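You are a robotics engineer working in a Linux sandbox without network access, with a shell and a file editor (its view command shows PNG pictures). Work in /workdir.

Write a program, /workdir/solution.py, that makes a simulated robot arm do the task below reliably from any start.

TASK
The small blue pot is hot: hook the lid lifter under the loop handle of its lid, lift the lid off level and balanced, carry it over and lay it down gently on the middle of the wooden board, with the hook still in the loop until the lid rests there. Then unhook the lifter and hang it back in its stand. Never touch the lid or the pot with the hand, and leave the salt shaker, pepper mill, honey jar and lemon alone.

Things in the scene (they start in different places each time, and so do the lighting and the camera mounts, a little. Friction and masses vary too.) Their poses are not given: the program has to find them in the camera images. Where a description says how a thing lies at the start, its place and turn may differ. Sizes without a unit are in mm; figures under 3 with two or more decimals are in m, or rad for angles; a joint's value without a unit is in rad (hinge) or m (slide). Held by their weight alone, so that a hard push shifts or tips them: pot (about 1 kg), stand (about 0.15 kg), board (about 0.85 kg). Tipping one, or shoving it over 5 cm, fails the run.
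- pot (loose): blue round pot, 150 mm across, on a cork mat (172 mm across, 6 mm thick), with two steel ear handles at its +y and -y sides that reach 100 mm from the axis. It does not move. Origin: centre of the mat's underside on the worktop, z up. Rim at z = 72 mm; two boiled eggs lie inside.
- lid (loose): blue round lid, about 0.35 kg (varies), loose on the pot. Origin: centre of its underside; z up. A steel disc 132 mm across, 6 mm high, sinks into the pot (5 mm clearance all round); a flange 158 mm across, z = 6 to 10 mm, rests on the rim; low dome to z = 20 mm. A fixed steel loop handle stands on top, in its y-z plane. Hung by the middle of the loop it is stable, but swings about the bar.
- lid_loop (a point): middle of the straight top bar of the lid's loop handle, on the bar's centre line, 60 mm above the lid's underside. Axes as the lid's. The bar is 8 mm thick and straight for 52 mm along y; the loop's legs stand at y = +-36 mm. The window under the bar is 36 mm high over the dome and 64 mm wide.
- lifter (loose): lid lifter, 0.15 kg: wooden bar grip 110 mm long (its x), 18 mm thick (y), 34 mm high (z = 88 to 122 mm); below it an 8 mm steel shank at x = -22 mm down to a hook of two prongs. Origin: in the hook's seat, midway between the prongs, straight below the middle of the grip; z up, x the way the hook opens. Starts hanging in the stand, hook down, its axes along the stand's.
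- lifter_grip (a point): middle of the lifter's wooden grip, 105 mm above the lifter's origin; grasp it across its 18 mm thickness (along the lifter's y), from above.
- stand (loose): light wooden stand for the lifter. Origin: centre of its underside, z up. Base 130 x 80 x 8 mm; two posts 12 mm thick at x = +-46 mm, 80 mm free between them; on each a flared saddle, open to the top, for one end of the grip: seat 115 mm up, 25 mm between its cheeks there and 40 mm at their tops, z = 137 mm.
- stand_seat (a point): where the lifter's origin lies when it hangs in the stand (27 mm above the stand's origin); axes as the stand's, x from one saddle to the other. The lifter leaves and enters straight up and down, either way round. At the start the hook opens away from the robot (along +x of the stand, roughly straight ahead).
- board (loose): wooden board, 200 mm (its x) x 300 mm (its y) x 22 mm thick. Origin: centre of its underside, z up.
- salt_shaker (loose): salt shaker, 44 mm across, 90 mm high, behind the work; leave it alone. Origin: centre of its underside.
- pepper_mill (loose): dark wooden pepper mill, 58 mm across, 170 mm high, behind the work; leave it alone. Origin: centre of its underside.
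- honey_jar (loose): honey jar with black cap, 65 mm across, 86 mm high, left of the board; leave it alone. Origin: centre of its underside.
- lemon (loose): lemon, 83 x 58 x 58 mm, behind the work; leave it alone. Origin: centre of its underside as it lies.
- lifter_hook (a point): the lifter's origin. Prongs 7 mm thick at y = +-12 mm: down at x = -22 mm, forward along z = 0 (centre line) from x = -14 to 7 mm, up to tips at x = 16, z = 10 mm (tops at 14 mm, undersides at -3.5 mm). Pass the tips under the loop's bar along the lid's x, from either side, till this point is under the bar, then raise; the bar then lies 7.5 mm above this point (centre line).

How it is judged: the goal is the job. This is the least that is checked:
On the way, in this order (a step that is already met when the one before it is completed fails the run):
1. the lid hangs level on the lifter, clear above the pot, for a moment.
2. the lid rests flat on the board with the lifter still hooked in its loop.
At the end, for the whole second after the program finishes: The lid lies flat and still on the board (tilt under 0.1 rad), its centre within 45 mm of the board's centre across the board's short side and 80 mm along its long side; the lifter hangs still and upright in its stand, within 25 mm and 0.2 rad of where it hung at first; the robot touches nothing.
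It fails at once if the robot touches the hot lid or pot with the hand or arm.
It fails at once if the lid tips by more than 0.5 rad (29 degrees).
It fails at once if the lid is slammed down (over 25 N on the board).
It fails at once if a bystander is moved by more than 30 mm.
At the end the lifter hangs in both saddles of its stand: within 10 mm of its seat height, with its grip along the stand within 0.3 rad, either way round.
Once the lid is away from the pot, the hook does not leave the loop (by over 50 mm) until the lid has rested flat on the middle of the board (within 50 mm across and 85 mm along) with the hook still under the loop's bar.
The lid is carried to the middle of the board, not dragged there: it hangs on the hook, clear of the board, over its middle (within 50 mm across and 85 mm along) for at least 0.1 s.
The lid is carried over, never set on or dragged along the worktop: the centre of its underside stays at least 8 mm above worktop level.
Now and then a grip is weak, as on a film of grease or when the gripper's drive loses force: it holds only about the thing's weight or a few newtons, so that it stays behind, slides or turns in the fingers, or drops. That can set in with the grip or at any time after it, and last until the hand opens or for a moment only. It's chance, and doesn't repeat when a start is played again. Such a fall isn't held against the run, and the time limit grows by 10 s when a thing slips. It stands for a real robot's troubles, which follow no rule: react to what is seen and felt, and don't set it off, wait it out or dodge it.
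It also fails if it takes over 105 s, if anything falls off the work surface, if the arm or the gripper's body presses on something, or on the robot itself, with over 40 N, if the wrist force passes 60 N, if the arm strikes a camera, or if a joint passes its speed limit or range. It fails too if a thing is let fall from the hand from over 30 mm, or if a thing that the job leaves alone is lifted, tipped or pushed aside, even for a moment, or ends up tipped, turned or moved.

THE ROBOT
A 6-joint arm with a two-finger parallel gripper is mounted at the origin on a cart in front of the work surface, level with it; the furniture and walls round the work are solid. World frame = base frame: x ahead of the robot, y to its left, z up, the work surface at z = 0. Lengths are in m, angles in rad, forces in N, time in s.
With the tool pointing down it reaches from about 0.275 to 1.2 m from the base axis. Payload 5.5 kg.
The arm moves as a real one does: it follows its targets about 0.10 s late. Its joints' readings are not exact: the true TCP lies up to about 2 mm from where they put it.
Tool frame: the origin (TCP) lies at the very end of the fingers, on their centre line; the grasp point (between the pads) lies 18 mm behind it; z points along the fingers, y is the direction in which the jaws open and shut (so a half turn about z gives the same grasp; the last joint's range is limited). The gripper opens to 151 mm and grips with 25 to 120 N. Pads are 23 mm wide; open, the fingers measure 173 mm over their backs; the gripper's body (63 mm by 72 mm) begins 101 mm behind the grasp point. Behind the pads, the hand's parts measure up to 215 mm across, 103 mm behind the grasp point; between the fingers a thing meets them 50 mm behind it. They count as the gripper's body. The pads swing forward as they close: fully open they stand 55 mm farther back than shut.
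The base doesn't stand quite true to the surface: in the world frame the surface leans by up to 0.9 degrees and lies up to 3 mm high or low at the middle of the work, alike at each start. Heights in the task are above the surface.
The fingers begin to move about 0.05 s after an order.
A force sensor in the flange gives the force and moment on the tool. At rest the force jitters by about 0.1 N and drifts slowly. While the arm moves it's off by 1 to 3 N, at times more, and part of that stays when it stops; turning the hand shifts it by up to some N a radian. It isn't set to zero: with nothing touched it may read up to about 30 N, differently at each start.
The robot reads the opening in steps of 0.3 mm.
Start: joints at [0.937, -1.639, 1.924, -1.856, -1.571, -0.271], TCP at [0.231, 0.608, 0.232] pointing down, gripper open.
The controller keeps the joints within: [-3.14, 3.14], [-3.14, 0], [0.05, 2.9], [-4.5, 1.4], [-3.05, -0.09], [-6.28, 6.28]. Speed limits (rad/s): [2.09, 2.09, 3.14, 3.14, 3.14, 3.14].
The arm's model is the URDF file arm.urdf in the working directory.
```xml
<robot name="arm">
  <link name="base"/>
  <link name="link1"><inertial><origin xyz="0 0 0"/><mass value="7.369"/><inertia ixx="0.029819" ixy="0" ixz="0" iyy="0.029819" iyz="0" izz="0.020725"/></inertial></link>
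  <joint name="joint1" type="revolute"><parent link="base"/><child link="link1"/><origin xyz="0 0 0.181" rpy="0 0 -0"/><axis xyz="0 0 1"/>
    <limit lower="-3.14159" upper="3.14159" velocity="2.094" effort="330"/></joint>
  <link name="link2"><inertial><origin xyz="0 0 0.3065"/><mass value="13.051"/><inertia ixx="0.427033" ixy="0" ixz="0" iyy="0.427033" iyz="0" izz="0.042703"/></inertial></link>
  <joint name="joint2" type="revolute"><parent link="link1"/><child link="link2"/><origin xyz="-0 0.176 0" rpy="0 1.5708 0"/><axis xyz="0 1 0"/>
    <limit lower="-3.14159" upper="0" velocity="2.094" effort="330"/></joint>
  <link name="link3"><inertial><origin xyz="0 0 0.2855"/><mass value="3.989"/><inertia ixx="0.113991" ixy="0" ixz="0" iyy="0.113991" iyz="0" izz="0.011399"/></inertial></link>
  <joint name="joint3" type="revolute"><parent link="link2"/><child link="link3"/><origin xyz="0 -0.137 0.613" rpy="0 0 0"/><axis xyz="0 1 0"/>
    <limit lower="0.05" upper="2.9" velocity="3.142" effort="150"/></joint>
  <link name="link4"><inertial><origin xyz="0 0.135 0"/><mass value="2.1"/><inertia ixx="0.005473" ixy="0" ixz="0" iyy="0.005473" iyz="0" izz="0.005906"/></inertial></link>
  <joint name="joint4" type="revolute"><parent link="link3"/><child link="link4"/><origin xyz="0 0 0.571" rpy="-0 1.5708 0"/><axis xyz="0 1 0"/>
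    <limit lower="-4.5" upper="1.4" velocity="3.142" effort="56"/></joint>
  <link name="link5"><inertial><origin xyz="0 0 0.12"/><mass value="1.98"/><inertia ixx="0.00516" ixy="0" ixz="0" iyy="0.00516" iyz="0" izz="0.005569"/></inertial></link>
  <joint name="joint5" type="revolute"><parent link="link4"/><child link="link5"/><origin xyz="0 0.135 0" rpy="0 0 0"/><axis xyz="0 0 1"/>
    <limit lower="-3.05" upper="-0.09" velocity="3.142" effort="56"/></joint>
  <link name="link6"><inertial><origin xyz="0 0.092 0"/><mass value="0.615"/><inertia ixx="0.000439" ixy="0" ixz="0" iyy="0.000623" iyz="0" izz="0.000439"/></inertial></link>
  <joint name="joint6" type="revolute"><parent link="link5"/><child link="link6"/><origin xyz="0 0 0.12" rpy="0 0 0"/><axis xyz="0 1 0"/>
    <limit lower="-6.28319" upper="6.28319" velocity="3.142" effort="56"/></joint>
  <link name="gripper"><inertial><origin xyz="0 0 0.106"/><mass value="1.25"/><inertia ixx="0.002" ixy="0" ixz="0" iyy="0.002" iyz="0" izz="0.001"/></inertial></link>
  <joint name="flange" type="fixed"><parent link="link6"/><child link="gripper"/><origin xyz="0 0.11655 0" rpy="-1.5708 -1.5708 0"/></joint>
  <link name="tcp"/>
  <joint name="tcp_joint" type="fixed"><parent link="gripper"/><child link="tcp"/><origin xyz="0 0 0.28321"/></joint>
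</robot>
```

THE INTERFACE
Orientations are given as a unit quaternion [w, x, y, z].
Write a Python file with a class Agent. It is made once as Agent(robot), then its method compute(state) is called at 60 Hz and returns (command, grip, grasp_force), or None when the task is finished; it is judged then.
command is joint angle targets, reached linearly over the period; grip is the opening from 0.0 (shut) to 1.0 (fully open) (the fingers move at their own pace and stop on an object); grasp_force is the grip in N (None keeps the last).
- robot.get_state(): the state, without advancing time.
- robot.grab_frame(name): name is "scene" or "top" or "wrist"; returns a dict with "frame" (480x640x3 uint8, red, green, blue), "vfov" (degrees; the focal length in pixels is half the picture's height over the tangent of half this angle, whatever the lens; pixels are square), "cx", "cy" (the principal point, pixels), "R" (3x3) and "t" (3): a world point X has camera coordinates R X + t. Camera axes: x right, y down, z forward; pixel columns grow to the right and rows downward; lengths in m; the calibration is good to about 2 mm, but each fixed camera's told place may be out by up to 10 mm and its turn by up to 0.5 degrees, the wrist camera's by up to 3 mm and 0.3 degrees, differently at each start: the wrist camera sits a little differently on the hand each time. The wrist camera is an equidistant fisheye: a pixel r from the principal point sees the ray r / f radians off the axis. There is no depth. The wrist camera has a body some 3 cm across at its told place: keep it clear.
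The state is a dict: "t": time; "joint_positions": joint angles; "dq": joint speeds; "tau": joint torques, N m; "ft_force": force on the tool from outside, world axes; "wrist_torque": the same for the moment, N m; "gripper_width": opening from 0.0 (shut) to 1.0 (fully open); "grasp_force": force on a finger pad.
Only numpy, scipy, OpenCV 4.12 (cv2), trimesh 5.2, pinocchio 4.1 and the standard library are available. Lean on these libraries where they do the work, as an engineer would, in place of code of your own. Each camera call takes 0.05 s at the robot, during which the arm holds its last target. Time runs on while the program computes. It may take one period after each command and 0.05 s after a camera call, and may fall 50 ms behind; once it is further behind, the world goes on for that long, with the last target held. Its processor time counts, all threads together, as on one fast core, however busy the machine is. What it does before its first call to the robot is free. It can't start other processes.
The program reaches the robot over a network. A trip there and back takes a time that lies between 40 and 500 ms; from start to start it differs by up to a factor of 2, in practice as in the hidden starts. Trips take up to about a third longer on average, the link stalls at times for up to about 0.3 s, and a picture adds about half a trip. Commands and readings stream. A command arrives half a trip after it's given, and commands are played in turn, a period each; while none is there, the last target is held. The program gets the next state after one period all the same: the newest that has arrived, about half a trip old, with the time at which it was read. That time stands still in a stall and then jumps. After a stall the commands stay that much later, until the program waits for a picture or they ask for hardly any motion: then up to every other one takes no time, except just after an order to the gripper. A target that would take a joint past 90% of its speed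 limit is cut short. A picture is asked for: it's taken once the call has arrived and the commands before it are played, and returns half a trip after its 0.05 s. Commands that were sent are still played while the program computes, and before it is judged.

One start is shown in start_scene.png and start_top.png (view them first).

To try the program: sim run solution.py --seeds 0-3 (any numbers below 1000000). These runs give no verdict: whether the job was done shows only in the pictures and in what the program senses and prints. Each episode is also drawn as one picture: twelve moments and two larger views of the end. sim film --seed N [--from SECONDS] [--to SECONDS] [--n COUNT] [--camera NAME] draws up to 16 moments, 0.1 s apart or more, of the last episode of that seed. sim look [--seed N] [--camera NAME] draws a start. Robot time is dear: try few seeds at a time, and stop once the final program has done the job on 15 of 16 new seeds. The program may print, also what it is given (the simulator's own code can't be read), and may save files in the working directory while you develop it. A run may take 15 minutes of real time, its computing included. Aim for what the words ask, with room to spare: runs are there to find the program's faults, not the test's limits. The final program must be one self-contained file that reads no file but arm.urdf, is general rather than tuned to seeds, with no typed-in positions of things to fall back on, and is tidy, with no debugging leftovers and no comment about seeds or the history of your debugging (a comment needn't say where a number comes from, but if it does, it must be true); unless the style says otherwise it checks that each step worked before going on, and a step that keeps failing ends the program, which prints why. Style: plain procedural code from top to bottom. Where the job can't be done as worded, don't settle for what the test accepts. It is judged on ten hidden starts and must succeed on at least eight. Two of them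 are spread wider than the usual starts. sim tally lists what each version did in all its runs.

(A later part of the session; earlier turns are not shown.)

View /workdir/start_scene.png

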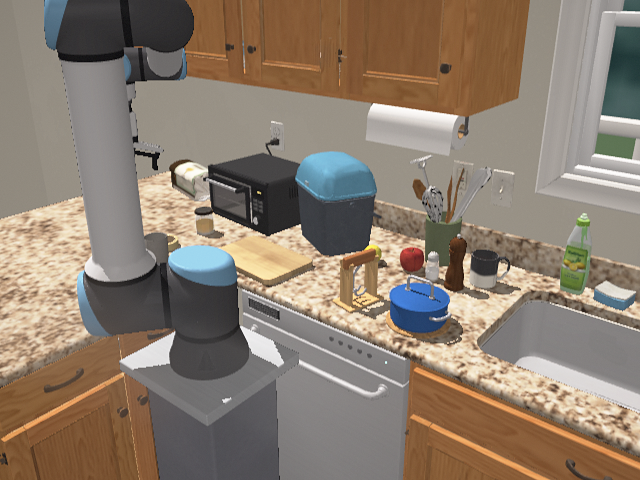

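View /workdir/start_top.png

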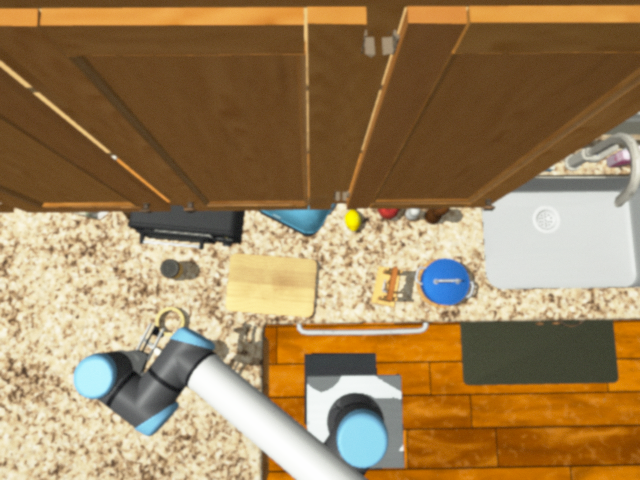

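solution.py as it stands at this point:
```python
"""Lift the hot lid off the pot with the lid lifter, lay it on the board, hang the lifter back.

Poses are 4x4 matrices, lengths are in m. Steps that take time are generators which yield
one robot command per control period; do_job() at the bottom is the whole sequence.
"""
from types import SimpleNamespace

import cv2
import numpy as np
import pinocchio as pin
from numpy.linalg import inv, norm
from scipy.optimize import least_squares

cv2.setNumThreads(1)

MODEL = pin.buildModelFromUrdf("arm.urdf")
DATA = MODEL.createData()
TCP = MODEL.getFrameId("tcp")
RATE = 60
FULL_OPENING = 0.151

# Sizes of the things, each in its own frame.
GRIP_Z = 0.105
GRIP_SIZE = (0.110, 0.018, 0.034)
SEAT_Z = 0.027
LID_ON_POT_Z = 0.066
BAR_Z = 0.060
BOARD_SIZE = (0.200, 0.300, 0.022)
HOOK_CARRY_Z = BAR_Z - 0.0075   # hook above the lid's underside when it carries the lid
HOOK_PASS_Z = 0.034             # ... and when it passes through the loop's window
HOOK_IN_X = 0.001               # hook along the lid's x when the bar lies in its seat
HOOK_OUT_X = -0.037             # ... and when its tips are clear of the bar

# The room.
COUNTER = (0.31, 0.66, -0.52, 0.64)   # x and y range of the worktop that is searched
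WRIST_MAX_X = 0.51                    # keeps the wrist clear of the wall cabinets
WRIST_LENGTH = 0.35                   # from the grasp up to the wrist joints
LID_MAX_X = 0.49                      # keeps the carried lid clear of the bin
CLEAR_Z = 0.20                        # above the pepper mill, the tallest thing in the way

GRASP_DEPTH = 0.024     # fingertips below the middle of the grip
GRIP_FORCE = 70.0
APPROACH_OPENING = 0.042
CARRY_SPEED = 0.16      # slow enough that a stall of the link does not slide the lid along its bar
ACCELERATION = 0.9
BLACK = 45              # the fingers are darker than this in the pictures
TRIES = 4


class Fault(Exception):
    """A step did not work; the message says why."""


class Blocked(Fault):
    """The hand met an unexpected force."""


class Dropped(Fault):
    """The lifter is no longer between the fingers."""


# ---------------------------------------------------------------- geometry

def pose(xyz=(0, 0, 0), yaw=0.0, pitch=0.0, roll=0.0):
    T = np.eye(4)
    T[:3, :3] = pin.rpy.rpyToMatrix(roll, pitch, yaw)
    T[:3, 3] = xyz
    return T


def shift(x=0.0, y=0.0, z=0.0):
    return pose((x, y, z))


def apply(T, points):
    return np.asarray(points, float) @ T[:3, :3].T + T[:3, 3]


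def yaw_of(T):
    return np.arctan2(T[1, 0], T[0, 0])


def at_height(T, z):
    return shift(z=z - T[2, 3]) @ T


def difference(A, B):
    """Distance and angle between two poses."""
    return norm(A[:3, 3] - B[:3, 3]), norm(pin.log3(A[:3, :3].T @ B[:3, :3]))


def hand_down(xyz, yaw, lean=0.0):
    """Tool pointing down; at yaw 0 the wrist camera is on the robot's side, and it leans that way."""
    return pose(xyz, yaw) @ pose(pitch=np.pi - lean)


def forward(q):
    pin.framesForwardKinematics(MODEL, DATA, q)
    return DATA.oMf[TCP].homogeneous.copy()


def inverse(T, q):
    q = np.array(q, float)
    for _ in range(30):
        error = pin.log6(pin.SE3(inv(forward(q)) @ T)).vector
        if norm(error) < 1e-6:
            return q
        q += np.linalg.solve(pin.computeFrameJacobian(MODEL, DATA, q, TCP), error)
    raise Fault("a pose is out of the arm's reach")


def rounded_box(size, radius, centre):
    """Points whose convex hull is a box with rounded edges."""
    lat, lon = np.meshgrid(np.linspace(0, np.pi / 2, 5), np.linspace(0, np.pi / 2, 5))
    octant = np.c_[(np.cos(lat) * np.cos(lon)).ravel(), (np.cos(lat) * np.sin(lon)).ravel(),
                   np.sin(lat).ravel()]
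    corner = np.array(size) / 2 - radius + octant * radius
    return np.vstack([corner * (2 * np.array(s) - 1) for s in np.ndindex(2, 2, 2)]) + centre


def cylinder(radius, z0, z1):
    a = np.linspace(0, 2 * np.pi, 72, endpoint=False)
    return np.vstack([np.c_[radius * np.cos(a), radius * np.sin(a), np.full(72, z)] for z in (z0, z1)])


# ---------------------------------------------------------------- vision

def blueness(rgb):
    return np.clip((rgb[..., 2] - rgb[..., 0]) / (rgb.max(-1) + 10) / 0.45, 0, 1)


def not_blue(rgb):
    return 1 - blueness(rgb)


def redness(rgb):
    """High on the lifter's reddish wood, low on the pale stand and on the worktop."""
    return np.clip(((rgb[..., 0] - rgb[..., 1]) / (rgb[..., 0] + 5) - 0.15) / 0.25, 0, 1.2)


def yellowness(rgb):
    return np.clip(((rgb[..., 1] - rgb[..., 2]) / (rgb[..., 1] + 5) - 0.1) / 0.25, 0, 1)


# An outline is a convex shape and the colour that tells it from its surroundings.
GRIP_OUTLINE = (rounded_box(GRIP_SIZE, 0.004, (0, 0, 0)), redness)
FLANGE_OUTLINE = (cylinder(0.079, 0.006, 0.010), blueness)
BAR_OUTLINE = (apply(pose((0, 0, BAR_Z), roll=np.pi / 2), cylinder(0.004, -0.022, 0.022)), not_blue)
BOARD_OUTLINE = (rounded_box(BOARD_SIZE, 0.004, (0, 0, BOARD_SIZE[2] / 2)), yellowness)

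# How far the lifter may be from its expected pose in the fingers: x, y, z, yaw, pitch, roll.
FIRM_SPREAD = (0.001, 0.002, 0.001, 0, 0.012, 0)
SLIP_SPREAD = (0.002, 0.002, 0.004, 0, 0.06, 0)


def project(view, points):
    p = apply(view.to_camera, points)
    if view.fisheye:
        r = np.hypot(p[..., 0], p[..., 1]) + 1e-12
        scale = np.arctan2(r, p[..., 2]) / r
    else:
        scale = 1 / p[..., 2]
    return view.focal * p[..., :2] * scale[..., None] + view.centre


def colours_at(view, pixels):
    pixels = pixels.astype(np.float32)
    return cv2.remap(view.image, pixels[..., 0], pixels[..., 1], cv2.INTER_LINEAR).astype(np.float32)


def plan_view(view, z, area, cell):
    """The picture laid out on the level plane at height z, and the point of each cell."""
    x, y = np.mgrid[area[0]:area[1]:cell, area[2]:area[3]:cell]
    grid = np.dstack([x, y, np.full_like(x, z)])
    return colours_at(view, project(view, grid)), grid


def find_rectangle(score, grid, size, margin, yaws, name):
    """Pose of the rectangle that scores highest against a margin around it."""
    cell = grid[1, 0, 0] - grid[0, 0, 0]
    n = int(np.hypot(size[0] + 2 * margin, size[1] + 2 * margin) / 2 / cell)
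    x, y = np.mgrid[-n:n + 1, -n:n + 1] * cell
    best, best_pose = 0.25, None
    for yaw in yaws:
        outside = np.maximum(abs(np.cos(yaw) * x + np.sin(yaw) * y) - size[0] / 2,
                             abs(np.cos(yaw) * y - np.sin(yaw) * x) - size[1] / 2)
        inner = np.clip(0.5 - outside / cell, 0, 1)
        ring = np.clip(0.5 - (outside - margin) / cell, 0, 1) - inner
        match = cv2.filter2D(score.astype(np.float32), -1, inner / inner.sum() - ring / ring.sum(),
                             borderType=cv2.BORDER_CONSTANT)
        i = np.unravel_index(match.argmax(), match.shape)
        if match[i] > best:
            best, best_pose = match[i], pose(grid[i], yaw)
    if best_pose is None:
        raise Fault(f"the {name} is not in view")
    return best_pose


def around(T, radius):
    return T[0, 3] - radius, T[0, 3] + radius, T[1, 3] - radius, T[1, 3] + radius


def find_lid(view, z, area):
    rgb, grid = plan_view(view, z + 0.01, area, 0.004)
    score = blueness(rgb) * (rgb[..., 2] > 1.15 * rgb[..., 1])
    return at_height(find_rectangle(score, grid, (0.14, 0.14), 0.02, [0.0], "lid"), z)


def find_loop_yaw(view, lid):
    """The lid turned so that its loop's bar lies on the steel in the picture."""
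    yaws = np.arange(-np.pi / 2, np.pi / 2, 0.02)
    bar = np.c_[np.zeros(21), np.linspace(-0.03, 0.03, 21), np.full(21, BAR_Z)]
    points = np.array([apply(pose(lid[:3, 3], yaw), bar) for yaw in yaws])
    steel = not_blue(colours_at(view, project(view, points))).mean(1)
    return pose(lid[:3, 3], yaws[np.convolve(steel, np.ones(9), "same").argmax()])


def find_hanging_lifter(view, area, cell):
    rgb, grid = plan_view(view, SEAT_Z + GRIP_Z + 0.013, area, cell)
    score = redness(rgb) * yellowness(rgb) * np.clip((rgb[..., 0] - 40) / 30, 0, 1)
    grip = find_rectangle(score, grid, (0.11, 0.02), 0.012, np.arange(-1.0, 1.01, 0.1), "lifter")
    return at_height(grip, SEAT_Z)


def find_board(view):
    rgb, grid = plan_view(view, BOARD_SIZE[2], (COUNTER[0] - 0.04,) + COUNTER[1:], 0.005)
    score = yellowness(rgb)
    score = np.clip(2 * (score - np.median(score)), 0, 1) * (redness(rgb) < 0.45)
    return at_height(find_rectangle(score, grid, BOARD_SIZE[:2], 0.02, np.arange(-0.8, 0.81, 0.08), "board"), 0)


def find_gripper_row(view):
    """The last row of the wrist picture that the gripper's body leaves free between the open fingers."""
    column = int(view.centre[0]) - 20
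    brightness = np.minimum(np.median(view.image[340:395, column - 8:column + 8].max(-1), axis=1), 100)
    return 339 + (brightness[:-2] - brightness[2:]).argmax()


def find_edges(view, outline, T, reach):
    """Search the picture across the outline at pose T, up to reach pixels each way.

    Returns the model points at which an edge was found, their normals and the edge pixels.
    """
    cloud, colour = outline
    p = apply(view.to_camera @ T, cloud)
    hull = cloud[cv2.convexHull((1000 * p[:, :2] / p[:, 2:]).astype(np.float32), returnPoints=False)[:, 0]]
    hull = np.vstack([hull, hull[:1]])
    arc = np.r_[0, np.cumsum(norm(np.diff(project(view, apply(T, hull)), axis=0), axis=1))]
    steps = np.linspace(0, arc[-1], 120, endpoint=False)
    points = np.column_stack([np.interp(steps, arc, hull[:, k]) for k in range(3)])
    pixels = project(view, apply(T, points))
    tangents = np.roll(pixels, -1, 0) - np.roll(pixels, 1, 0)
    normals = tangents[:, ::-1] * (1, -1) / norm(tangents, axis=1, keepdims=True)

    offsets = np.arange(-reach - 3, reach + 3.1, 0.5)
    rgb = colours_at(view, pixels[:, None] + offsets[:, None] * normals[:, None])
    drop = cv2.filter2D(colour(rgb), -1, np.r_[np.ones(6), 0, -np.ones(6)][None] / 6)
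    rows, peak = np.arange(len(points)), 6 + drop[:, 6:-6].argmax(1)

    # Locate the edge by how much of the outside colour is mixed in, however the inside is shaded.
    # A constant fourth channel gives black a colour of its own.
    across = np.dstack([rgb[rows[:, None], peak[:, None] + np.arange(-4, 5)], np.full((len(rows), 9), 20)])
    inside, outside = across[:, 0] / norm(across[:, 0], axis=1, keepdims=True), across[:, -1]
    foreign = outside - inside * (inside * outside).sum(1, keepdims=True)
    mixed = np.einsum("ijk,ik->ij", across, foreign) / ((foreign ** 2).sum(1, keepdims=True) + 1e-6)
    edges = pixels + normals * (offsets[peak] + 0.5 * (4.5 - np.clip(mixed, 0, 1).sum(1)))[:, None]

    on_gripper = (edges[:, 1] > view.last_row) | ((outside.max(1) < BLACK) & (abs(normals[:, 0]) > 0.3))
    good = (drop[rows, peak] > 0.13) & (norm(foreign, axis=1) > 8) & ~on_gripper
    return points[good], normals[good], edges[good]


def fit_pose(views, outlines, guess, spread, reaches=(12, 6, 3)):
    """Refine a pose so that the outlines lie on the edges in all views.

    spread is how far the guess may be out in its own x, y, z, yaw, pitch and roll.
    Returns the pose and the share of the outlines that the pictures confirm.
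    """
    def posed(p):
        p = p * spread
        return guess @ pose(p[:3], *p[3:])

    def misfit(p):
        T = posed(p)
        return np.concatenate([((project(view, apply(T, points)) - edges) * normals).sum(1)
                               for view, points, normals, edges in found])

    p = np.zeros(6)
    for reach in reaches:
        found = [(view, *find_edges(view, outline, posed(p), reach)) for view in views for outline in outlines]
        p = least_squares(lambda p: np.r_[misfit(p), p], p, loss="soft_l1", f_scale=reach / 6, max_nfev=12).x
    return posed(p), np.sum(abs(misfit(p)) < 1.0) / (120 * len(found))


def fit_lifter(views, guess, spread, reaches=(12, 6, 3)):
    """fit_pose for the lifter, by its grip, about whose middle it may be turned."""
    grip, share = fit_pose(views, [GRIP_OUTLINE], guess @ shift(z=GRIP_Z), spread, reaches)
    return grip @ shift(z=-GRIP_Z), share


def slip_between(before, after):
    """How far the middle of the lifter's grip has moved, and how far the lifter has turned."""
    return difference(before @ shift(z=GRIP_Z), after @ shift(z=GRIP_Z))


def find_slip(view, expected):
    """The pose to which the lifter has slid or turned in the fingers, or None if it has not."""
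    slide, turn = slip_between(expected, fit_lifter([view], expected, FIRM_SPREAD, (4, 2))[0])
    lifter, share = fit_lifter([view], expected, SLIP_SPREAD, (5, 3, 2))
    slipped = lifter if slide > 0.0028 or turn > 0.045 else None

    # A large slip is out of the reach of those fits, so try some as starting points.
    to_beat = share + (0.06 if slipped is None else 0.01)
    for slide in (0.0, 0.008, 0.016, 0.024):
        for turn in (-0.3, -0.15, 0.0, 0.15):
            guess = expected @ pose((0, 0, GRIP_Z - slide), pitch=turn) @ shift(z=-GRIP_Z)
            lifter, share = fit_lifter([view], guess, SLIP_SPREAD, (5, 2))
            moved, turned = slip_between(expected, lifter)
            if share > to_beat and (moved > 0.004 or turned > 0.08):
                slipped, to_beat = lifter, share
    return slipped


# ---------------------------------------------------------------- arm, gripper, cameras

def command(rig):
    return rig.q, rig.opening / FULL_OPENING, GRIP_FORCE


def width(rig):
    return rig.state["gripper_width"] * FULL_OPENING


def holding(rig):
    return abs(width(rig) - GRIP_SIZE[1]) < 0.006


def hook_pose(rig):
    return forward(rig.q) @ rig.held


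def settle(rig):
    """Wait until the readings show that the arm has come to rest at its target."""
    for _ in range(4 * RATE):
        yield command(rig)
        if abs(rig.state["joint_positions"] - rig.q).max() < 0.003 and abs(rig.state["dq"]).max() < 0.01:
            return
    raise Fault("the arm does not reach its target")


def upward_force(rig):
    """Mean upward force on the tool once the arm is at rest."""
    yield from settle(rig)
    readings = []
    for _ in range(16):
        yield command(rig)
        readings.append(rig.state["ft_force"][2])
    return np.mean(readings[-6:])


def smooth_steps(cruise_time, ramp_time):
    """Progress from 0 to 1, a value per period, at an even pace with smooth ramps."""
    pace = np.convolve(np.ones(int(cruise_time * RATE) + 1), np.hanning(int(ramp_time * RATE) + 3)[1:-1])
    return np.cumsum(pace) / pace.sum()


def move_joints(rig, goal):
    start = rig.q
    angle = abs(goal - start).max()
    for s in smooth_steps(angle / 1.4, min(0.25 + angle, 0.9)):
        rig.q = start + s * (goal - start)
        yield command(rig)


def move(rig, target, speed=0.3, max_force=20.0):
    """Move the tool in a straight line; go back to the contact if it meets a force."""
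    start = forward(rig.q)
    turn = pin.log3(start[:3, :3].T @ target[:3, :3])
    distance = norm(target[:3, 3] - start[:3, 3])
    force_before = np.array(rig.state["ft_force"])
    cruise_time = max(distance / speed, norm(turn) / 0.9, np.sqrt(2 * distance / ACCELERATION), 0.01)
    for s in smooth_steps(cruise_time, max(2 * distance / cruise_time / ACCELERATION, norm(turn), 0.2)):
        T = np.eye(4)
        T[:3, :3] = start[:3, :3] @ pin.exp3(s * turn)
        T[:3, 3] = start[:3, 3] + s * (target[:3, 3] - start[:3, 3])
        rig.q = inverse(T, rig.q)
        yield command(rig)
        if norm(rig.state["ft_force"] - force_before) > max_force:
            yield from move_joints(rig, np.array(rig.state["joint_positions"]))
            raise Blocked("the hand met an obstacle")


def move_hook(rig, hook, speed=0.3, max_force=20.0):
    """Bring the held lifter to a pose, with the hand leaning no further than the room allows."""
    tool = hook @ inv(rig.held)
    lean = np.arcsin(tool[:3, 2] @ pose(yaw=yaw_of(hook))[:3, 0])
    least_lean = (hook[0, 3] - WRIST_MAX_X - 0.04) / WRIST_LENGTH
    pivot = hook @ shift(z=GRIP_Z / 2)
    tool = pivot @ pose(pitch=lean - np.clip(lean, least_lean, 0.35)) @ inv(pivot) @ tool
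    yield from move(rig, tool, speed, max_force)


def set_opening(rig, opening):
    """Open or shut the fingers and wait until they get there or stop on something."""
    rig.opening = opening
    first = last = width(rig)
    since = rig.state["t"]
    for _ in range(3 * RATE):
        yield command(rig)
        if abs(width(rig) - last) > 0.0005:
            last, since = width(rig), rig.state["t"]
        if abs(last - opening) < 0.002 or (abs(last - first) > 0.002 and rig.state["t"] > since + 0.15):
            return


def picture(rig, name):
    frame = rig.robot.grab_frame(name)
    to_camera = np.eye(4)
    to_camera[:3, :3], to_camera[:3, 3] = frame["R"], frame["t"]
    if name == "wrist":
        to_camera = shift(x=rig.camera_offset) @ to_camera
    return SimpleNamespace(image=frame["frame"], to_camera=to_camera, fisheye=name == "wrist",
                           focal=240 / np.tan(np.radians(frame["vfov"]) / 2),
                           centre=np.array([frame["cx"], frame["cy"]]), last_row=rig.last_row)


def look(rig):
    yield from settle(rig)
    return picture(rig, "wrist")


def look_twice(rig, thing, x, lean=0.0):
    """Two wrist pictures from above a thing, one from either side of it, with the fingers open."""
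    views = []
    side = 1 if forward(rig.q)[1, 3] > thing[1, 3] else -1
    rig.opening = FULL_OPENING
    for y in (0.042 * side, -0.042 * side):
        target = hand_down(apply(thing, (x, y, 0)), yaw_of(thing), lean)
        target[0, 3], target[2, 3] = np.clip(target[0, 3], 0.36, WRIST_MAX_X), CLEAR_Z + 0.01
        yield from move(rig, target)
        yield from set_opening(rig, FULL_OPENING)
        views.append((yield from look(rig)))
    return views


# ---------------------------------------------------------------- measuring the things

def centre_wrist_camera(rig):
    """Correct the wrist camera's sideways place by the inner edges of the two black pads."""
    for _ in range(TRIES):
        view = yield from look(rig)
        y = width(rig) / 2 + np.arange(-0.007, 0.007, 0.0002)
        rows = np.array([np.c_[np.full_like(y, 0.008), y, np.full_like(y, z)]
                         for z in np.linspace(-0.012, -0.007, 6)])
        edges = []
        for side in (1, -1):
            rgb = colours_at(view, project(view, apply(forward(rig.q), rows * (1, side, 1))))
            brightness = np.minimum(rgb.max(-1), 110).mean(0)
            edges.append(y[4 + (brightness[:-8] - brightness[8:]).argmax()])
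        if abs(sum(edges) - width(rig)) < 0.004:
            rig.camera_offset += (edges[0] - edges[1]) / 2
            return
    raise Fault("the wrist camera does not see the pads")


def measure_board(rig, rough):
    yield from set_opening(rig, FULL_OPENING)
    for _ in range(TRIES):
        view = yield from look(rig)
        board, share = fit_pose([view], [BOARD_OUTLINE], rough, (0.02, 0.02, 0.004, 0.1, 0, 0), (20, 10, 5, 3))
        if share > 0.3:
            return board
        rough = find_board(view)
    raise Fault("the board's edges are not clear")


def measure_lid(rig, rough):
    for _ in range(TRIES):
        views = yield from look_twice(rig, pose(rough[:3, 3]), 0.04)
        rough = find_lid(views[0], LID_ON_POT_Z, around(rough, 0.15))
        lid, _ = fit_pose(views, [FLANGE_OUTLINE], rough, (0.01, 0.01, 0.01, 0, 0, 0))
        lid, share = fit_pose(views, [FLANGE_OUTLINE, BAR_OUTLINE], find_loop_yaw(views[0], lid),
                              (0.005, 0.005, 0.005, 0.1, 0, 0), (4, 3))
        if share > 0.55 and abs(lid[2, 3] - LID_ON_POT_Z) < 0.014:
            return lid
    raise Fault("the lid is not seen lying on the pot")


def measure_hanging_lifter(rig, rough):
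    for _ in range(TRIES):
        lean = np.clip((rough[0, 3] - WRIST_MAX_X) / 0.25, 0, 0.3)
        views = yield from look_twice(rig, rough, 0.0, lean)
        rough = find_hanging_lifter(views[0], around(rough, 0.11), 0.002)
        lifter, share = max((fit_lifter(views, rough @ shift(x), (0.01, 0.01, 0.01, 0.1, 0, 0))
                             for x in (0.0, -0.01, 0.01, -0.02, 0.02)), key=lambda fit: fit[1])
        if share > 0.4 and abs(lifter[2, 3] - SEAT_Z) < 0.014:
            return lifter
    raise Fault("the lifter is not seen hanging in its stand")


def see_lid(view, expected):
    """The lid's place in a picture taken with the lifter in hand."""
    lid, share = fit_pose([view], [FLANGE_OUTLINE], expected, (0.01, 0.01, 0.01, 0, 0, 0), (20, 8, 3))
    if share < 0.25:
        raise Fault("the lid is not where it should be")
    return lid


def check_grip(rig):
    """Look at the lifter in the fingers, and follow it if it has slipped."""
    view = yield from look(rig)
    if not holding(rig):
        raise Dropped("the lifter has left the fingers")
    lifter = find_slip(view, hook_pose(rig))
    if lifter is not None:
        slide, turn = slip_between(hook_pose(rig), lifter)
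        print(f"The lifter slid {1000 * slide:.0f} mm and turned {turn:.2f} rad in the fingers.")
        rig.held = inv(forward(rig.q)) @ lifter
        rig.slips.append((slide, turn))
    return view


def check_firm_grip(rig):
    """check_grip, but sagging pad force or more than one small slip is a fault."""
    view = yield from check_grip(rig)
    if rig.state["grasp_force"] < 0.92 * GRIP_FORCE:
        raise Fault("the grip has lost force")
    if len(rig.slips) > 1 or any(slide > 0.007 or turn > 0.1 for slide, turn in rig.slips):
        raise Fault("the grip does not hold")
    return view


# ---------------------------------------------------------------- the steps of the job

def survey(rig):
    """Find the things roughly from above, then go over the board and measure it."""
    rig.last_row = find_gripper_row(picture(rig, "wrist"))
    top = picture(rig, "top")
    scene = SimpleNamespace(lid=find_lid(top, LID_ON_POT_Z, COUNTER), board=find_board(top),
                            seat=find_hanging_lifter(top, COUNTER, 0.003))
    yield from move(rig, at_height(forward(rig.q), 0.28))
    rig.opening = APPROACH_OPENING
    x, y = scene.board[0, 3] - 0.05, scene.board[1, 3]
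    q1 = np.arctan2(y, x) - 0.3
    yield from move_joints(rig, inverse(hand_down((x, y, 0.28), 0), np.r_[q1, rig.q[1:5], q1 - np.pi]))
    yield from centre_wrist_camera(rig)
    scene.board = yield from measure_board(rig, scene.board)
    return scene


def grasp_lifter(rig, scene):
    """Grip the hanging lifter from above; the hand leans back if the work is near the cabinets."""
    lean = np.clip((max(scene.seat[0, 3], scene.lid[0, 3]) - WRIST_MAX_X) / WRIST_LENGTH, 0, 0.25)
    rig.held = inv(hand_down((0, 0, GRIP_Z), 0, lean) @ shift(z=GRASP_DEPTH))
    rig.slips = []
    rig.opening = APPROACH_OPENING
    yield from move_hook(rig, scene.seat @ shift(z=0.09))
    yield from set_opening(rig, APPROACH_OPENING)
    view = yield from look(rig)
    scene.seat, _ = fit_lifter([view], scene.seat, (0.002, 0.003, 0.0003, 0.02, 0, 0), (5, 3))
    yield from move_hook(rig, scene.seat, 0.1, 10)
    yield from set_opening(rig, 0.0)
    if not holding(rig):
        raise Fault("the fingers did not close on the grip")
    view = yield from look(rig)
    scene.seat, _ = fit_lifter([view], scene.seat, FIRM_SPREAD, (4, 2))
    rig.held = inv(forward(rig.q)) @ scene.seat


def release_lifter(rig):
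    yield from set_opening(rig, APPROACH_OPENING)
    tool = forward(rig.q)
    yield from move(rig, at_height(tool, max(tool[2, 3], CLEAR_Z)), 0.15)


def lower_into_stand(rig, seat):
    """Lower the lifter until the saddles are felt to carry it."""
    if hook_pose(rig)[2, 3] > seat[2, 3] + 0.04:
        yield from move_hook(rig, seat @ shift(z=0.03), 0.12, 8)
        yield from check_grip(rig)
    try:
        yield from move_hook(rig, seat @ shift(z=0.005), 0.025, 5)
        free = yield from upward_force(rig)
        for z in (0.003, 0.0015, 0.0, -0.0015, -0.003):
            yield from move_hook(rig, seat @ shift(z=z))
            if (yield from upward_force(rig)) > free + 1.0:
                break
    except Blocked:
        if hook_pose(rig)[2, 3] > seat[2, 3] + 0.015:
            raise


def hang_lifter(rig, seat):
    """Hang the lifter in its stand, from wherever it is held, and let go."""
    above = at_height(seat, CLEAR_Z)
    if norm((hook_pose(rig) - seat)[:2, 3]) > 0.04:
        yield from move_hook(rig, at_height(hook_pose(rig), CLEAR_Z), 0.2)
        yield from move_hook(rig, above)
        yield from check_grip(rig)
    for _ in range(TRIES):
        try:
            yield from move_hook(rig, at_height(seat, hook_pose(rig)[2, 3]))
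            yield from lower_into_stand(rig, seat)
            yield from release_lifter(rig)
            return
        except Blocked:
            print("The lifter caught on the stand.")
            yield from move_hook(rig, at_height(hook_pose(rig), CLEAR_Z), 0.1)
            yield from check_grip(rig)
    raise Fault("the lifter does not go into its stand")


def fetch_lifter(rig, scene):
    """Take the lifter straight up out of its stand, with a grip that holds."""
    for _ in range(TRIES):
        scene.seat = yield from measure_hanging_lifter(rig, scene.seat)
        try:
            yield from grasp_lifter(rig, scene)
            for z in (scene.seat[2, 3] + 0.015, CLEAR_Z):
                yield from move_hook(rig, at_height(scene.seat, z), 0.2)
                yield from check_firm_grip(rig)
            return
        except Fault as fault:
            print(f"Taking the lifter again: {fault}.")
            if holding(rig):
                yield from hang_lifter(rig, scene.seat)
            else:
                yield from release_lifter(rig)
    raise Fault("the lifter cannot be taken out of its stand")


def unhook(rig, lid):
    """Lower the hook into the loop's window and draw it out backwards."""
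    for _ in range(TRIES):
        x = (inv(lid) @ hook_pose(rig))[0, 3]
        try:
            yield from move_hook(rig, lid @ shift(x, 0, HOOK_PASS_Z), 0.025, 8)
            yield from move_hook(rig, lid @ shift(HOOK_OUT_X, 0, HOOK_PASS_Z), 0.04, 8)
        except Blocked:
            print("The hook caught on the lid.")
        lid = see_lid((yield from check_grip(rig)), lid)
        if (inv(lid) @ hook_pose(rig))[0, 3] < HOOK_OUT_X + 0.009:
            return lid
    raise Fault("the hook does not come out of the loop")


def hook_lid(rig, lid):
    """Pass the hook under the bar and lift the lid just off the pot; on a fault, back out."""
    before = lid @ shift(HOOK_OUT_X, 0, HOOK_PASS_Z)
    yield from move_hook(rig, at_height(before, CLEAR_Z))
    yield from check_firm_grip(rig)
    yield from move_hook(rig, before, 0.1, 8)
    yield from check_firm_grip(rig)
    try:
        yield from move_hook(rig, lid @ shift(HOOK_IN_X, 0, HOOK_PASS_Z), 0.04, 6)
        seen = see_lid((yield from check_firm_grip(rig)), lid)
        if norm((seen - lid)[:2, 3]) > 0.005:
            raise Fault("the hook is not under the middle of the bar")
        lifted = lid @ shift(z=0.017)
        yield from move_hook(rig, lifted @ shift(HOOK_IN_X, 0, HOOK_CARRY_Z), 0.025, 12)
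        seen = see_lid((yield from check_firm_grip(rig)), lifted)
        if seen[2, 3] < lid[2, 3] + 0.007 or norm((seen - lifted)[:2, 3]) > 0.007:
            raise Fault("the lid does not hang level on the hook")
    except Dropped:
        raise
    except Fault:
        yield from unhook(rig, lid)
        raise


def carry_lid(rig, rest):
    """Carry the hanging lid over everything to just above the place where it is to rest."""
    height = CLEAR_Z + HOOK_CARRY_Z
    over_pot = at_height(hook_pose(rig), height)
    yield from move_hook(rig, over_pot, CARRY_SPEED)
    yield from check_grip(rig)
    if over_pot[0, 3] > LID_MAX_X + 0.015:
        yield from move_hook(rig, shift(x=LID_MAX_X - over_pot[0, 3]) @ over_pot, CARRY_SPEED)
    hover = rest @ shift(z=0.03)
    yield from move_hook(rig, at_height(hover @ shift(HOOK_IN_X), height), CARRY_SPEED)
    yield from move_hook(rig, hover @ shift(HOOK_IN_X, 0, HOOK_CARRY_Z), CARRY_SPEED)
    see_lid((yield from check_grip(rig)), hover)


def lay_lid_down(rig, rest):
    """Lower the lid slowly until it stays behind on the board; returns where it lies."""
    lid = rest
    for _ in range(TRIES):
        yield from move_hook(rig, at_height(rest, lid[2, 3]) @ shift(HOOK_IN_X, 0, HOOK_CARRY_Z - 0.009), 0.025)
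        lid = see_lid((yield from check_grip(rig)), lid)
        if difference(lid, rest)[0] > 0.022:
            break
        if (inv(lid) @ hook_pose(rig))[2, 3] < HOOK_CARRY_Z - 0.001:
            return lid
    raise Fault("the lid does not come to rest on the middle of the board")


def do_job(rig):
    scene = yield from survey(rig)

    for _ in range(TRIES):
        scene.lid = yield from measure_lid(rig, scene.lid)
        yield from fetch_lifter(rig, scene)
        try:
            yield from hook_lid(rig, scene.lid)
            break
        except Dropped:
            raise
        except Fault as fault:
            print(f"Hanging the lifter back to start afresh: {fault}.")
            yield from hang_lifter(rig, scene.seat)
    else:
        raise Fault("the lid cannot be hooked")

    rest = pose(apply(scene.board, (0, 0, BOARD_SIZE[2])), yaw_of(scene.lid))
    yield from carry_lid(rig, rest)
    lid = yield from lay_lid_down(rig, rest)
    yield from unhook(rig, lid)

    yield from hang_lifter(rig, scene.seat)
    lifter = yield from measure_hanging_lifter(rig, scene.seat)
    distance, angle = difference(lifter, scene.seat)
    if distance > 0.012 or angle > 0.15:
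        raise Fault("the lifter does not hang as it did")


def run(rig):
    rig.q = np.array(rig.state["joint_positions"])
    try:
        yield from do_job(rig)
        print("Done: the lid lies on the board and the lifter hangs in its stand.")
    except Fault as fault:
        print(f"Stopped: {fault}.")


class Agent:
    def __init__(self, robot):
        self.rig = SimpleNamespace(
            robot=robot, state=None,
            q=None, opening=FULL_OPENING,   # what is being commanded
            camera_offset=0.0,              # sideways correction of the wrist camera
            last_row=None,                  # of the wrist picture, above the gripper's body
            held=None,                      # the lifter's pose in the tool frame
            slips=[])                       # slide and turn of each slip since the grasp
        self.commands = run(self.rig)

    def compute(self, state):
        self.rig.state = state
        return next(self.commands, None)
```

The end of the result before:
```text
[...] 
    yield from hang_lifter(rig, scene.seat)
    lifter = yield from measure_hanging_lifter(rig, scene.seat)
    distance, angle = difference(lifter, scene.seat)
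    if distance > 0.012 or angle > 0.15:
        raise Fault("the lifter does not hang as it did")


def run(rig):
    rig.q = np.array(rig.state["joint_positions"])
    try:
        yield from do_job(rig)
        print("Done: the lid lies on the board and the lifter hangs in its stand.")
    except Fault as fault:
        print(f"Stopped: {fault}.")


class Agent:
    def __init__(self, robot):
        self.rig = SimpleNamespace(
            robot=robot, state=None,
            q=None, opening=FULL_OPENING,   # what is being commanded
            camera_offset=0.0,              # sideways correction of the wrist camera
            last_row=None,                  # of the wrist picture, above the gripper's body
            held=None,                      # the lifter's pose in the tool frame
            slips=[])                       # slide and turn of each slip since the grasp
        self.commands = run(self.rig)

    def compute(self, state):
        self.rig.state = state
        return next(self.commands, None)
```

```bash
cd /workdir; python3 - <<'E'
s=open('solution.py').read()
a=s.index('def centre_wrist_camera');b=s.index('def measure_board')
s=s[:a]+'''def centre_wrist_camera(rig):
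    """Correct the wrist camera's sideways place by the inner edges of the two black pads."""
    view = yield from look(rig)
    y = width(rig) / 2 + np.arange(-0.007, 0.007, 0.0002)
    rows = np.array([np.c_[np.full_like(y, 0.008), y, np.full_like(y, z)] for z in np.linspace(-0.012, -0.007, 6)])
    edges = []
    for side in (1, -1):
        rgb = colours_at(view, project(view, apply(forward(rig.q), rows * (1, side, 1))))
        brightness = np.minimum(rgb.max(-1), 110).mean(0)
        edges.append(y[4 + (brightness[:-8] - brightness[8:]).argmax()])
    if abs(sum(edges) - width(rig)) < 0.004:
        rig.camera_offset += (edges[0] - edges[1]) / 2
    else:
        print("The pads are not clear; the wrist camera's told place is kept.")


'''+s[b:]
s=s.replace("    steps = np.linspace(0, arc[-1], 120,","    steps = np.linspace(0, arc[-1], OUTLINE_POINTS,").replace("(120 * len(found))","(OUTLINE_POINTS * len(found))").replace("BOARD_SIZE[2] / 2)), yellowness)\n","BOARD_SIZE[2] / 2)), yellowness)\nOUTLINE_POINTS = 120\n")
s=s.replace('''def check_firm_grip''','''def check_firm_grip''')
open('solution.py','w').write(s)
E
(cat solution.py tail.py inj.py; echo "PLAN={('hook_lid',4):(85,4),('carry_lid',2):(40,4)}") > inj1.py; sim run inj1.py --seeds 41 | cut -c1-130
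```

```text
seed 41: ran (91.79 s, 3.23 s of it while the program computed)
  peaks (forces smoothed over 0.04 s; joint_speed as a share of its limit): {'wrist_N': 7.68, 'joint_speed': 0.44}
  printed:
      5.2 measure_board [449.1 385.8 2.0 | y-0.045 p0.000 r0.000] F [-6.3  2.  13.1] pad 0
      8.5 measure_lid [476.6 103.4 65.9 | y0.141 p-0.000 r0.000] F [-6.3  1.8 12.6] pad 0
      12.3 measure_hanging_lifter [579.2 -381.9 31.9 | y0.033 p-0.000 r0.000] F [-6.1  1.2 13. ] pad 0
      15.6 grasp_lifter  F [-6.1  1.5 16.5] pad 70
      18.3 fetch_lifter  F [-6.1  1.9 10.9] pad 70
         lid [-0.7 -0.1 0.7 | y0.000 p-0.000 r0.000]
    INJECT ('hook_lid', 4) 26.5583
    The lifter slid 15 mm and turned 0.02 rad in the fingers.
         lid [-3.4 0.3 0.1 | y0.000 p-0.000 r0.000]
      29.8 unhook [473.1 103.2 66.0 | y0.141 p-0.000 r0.000] F [-5.5  1.4 11. ] pad 72
    Hanging the lifter back to start afresh: the grip does not hold.
      40.7 lower_into_stand  F [-7.9  2.8 18.9] pad 73
      45.5 measure_lid [475.6 103.6 65.9 | y0.131 p-0.000 r0.000] F [-6.6  1.2 12.4] pad 0
      49.5 measure_hanging_lifter [578.9 -382.1 31.9 | y0.035 p-0.000 r0.000] F [-5.8  1.2 12.1] pad 0
      52.9 grasp_lifter  F [-6.5  1.3 16.1] pad 70
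      55.6 fetch_lifter  F [-6.3  1.4 11. ] pad 70
         lid [-0.5 -0.1 0.6 | y0.000 p-0.000 r0.000]
         lid [-1.0 0.3 -3.4 | y0.000 p-0.000 r0.000]
      64.6 hook_lid  F [-6.4  1.5  6.9] pad 70
    INJECT ('carry_lid', 2) 67.275
    The lifter slid 17 mm and turned 0.01 rad in the fingers.
         lid [-0.4 -0.1 -19.4 | y0.000 p-0.000 r0.000]
      70.2 carry_lid  F [-5.9  1.5  6.9] pad 73
         lid [-1.0 -0.5 -4.5 | y0.000 p-0.000 r0.000]
      71.9 lay_lid_down [448.2 385.1 19.5 | y0.131 p-0.000 r0.000] F [-6.1  1.3 11. ] pad 73
         lid [0.2 0.2 -0.2 | y0.000 p-0.000 r0.000]
      74.5 unhook [448.4 385.4 19.4 | y0.131 p-0.000 r0.000] F [-6.1  1.4 10.9] pad 73
      86.5 lower_into_stand  F [-6.7  1.7 13.9] pad 74
      90.0 measure_hanging_lifter [578.9 -381.7 31.9 | y0.037 p-0.000 r0.000] F [-6.   1.7 12.9] pad 0
    Done: the lid lies on the board and the lifter hangs in its stand.
    d/r_76b59c.pkl
seed 41 drawn, picture: /workdir/pics/film_31_41.png
1 run
```

```bash
cd /workdir; md5sum solution.py; sim run solution.py --seeds 2000-2007 | cut -c1-150; sim run solution.py --seeds 2008-2015 | cut -c1-150
```

```text
1ccab0e7735f633b83e506186449102e  solution.py
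seed 2000: ran (56.31 s, 1.68 s of it while the program computed)
  peaks (forces smoothed over 0.04 s; joint_speed as a share of its limit): {'wrist_N': 9.33, 'joint_speed': 0.44}
  printed:
    The pads are not clear; the wrist camera's told place is kept.
    Stopped: the lifter is not in view.
seed 2001: ran (56.87 s, 1.77 s of it while the program computed)
  peaks (forces smoothed over 0.04 s; joint_speed as a share of its limit): {'wrist_N': 9.48, 'joint_speed': 0.44}
  printed:
    Done: the lid lies on the board and the lifter hangs in its stand.
seed 2002: ran (57.44 s, 1.78 s of it while the program computed)
  peaks (forces smoothed over 0.04 s; joint_speed as a share of its limit): {'wrist_N': 9.16, 'joint_speed': 0.44}
  printed:
    Done: the lid lies on the board and the lifter hangs in its stand.
seed 2003: ran (58.09 s, 1.71 s of it while the program computed)
  peaks (forces smoothed over 0.04 s; joint_speed as a share of its limit): {'wrist_N': 9.89, 'joint_speed': 0.44}
  printed:
    Done: the lid lies on the board and the lifter hangs in its stand.
seed 2004: ran (57.1 s, 1.68 s of it while the program computed)
  peaks (forces smoothed over 0.04 s; joint_speed as a share of its limit): {'wrist_N': 9.68, 'joint_speed': 0.44}
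  printed:
    Done: the lid lies on the board and the lifter hangs in its stand.
seed 2005: ran (50.04 s, 1.78 s of it while the program computed)
  peaks (forces smoothed over 0.04 s; joint_speed as a share of its limit): {'wrist_N': 9.57, 'joint_speed': 0.44}
  printed:
    Done: the lid lies on the board and the lifter hangs in its stand.
seed 2006: ran (54.35 s, 1.83 s of it while the program computed)
  peaks (forces smoothed over 0.04 s; joint_speed as a share of its limit): {'wrist_N': 8.33, 'joint_speed': 0.44}
  printed:
    Done: the lid lies on the board and the lifter hangs in its stand.
seed 2007: ran (57.96 s, 1.7 s of it while the program computed)
  peaks (forces smoothed over 0.04 s; joint_speed as a share of its limit): {'wrist_N': 9.04, 'joint_speed': 0.44}
  printed:
    Done: the lid lies on the board and the lifter hangs in its stand.
seed 2000 drawn, picture: /workdir/pics/film_39_2000.png
seed 2001 drawn, picture: /workdir/pics/film_39_2001.png
seed 2002 drawn, picture: /workdir/pics/film_39_2002.png
seed 2003 drawn, picture: /workdir/pics/film_39_2003.png
seed 2004 drawn, picture: /workdir/pics/film_39_2004.png
seed 2005 drawn, picture: /workdir/pics/film_39_2005.png
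seed 2006 drawn, picture: /workdir/pics/film_39_2006.png
seed 2007 drawn, picture: /workdir/pics/film_39_2007.png
8 run
seed 2008: ran (60.26 s, 1.85 s of it while the program computed)
  peaks (forces smoothed over 0.04 s; joint_speed as a share of its limit): {'wrist_N': 14.56, 'joint_speed': 0.45}
  printed:
    The lifter slid 3 mm and turned 0.00 rad in the fingers.
    Done: the lid lies on the board and the lifter hangs in its stand.
seed 2009: ran (56.23 s, 1.79 s of it while the program computed)
  peaks (forces smoothed over 0.04 s; joint_speed as a share of its limit): {'wrist_N': 7.03, 'joint_speed': 0.44}
  printed:
    Done: the lid lies on the board and the lifter hangs in its stand.
seed 2010: ran (53.01 s, 1.93 s of it while the program computed)
  peaks (forces smoothed over 0.04 s; joint_speed as a share of its limit): {'wrist_N': 8.45, 'joint_speed': 0.44}
  printed:
    Done: the lid lies on the board and the lifter hangs in its stand.
seed 2011: ran (58.19 s, 1.71 s of it while the program computed)
  peaks (forces smoothed over 0.04 s; joint_speed as a share of its limit): {'wrist_N': 8.16, 'joint_speed': 0.44}
  printed:
    Done: the lid lies on the board and the lifter hangs in its stand.
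seed 2012: ran (54.01 s, 1.9 s of it while the program computed)
  peaks (forces smoothed over 0.04 s; joint_speed as a share of its limit): {'wrist_N': 8.23, 'joint_speed': 0.44}
  printed:
    Done: the lid lies on the board and the lifter hangs in its stand.
seed 2013: ran (67.83 s, 2.07 s of it while the program computed)
  peaks (forces smoothed over 0.04 s; joint_speed as a share of its limit): {'wrist_N': 8.69, 'joint_speed': 0.44}
  printed:
    The lifter slid 13 mm and turned 0.03 rad in the fingers.
    Taking the lifter again: the grip has lost force.
    Done: the lid lies on the board and the lifter hangs in its stand.
seed 2014: ran (53.1 s, 1.93 s of it while the program computed)
  peaks (forces smoothed over 0.04 s; joint_speed as a share of its limit): {'wrist_N': 8.88, 'joint_speed': 0.44}
  printed:
    Done: the lid lies on the board and the lifter hangs in its stand.
seed 2015: ran (55.49 s, 1.84 s of it while the program computed)
  peaks (forces smoothed over 0.04 s; joint_speed as a share of its limit): {'wrist_N': 8.85, 'joint_speed': 0.44}
  printed:
    Done: the lid lies on the board and the lifter hangs in its stand.
seed 2008 drawn, picture: /workdir/pics/film_47_2008.png
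seed 2009 drawn, picture: /workdir/pics/film_47_2009.png
seed 2010 drawn, picture: /workdir/pics/film_47_2010.png
seed 2011 drawn, picture: /workdir/pics/film_47_2011.png
seed 2012 drawn, picture: /workdir/pics/film_47_2012.png
seed 2013 drawn, picture: /workdir/pics/film_47_2013.png
seed 2014 drawn, picture: /workdir/pics/film_47_2014.png
seed 2015 drawn, picture: /workdir/pics/film_47_2015.png
8 run
```

View /workdir/pics/film_39_2000.png

```bash
cd /workdir; python3 -c "
import cv2,glob,numpy as np
F=sorted(glob.glob('pics/film_*_20[01]?.png'),key=lambda f:f[-8:])
I=[cv2.imread(f) for f in F]
I=[np.hstack([i[755:935,190:410],i[865:1045,760:1040]]) for i in I]
cv2.imwrite('m.png',np.vstack([np.hstack(I[k:k+4]) for k in range(0,16,4)]))"
```

View /workdir/m.png

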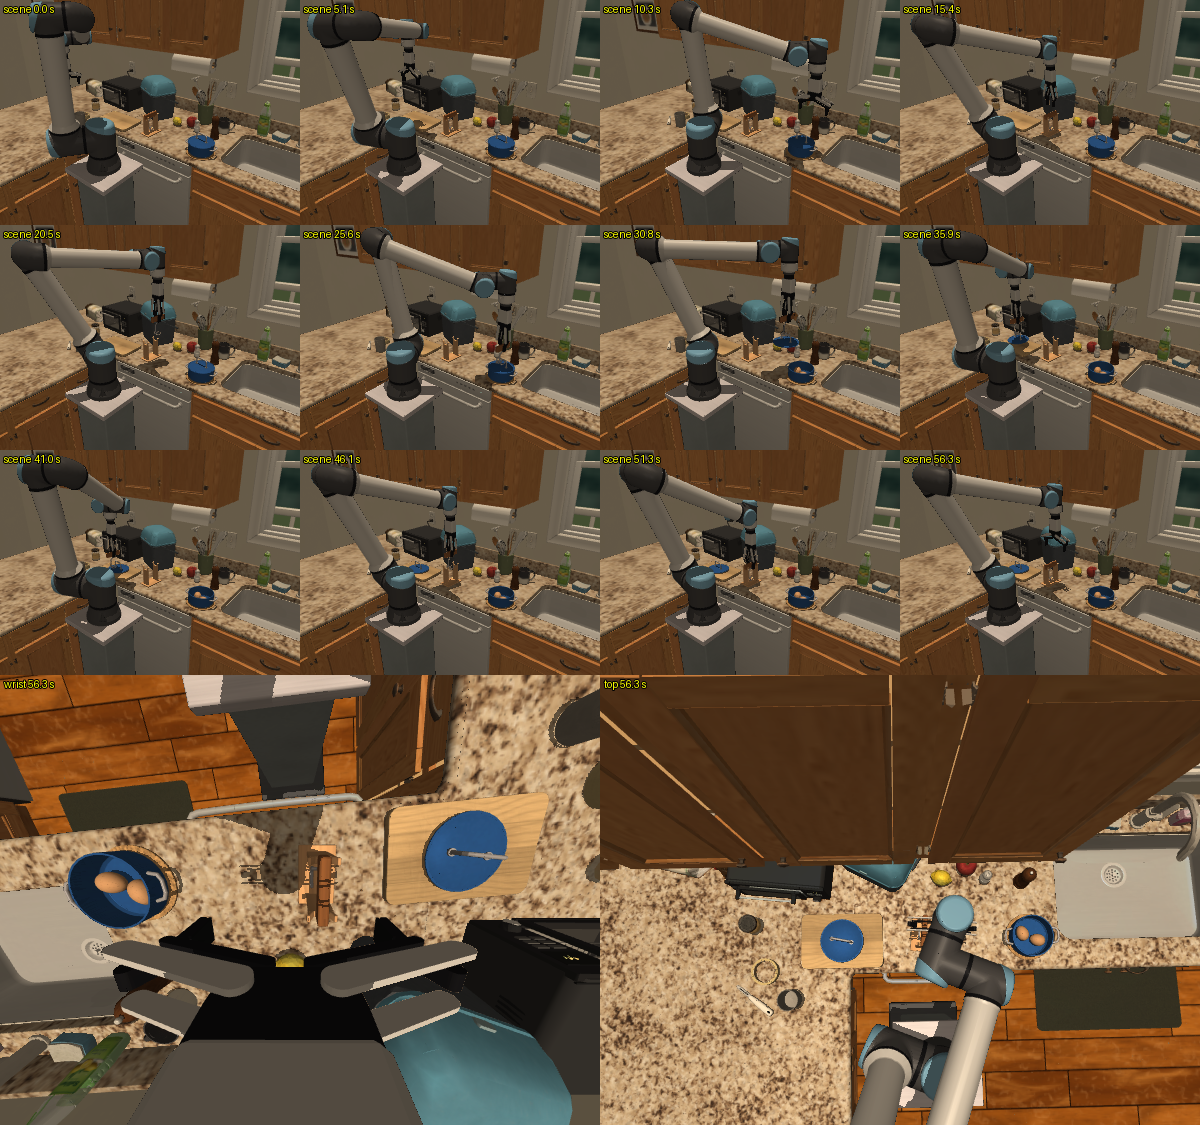

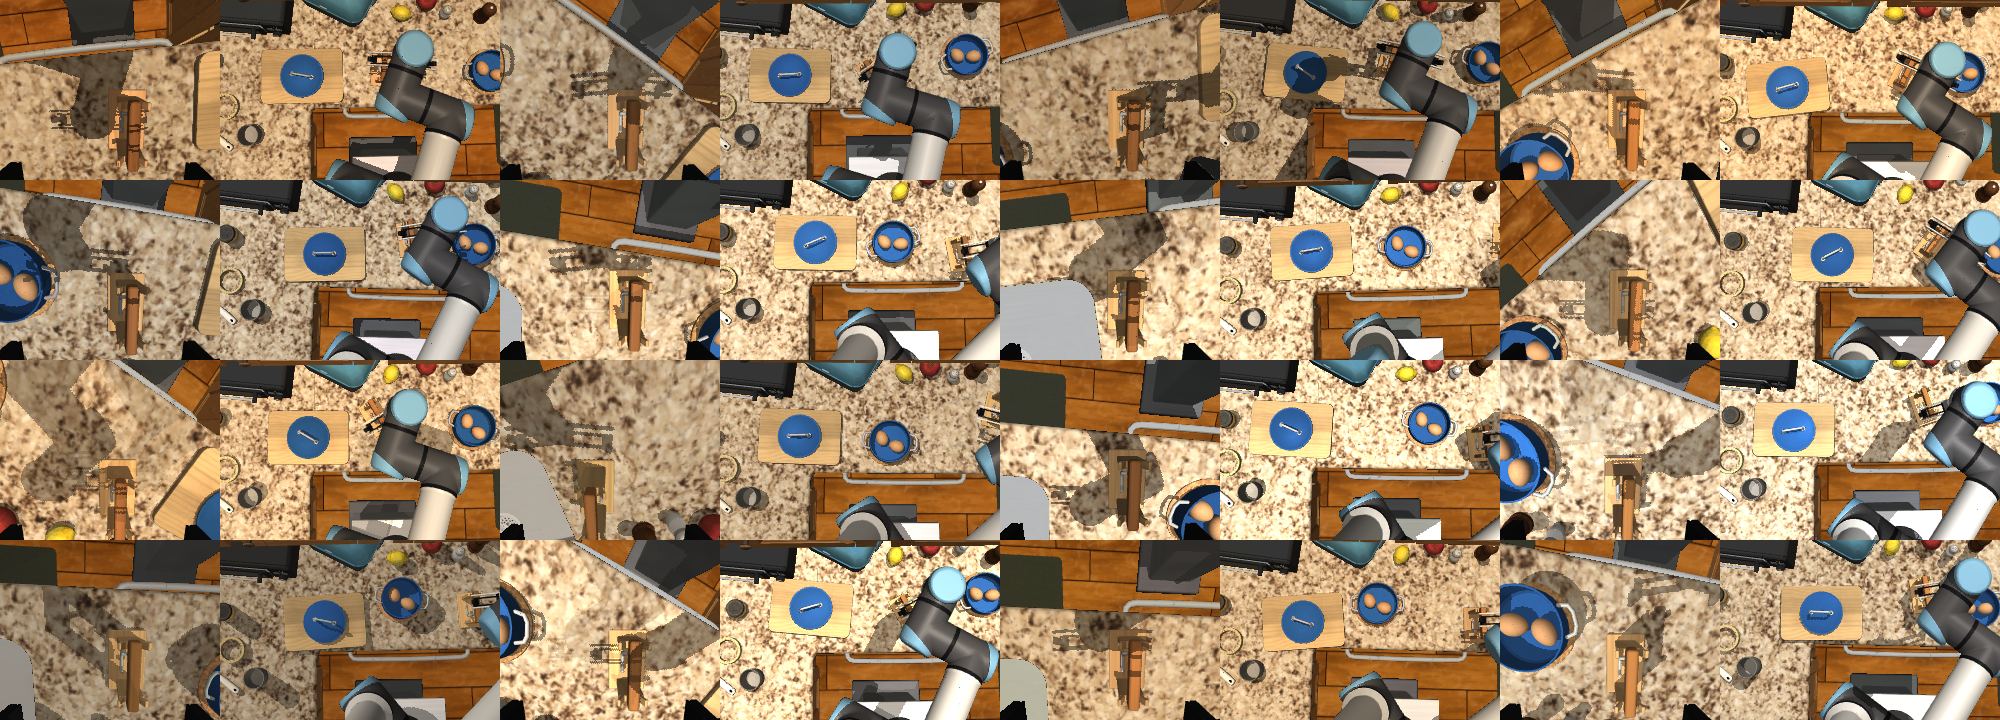

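```bash
cd /workdir; (cat solution.py tail.py; cat <<'E'
def grasp_lifter(rig,scene):
    yield from measure_hanging_lifter(rig,scene.seat)
    raise Dropped('probe end')
def fetch_lifter(rig,scene):
    scene.seat=yield from measure_hanging_lifter(rig,scene.seat)
    yield from grasp_lifter(rig,scene)
E
) > probe2.py; sim run probe2.py --seeds 2000 | cut -c1-130; for s in 2000 2002 2012 $(seq 300 339); do sim look --seed $s --camera top; done > looks.txt; head -2 looks.txt; ls -t d | head -1
```

```text
seed 2000: ran (17.32 s, 0.23 s of it while the program computed)
  peaks (forces smoothed over 0.04 s; joint_speed as a share of its limit): {'wrist_N': 1.6, 'joint_speed': 0.44}
  printed:
    The pads are not clear; the wrist camera's told place is kept.
      5.3 measure_board [447.6 339.0 -1.2 | y0.005 p-0.000 r0.000] F [-7.6  2.   6.7] pad 0
      9.8 measure_lid [448.8 -354.4 66.7 | y-0.195 p0.000 r0.000] F [-7.2  1.5  6.7] pad 0
      13.5 measure_hanging_lifter [466.8 43.1 28.5 | y-0.092 p0.000 r0.000] F [-7.8  1.6  6.5] pad 0
    Stopped: the lifter is not in view.
    d/r_7ded64.pkl
seed 2000 drawn, picture: /workdir/pics/film_48_2000.png
1 run
picture: /workdir/pics/look_32.png
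picture: /workdir/pics/look_33.png
r_7ded64.pkl
```

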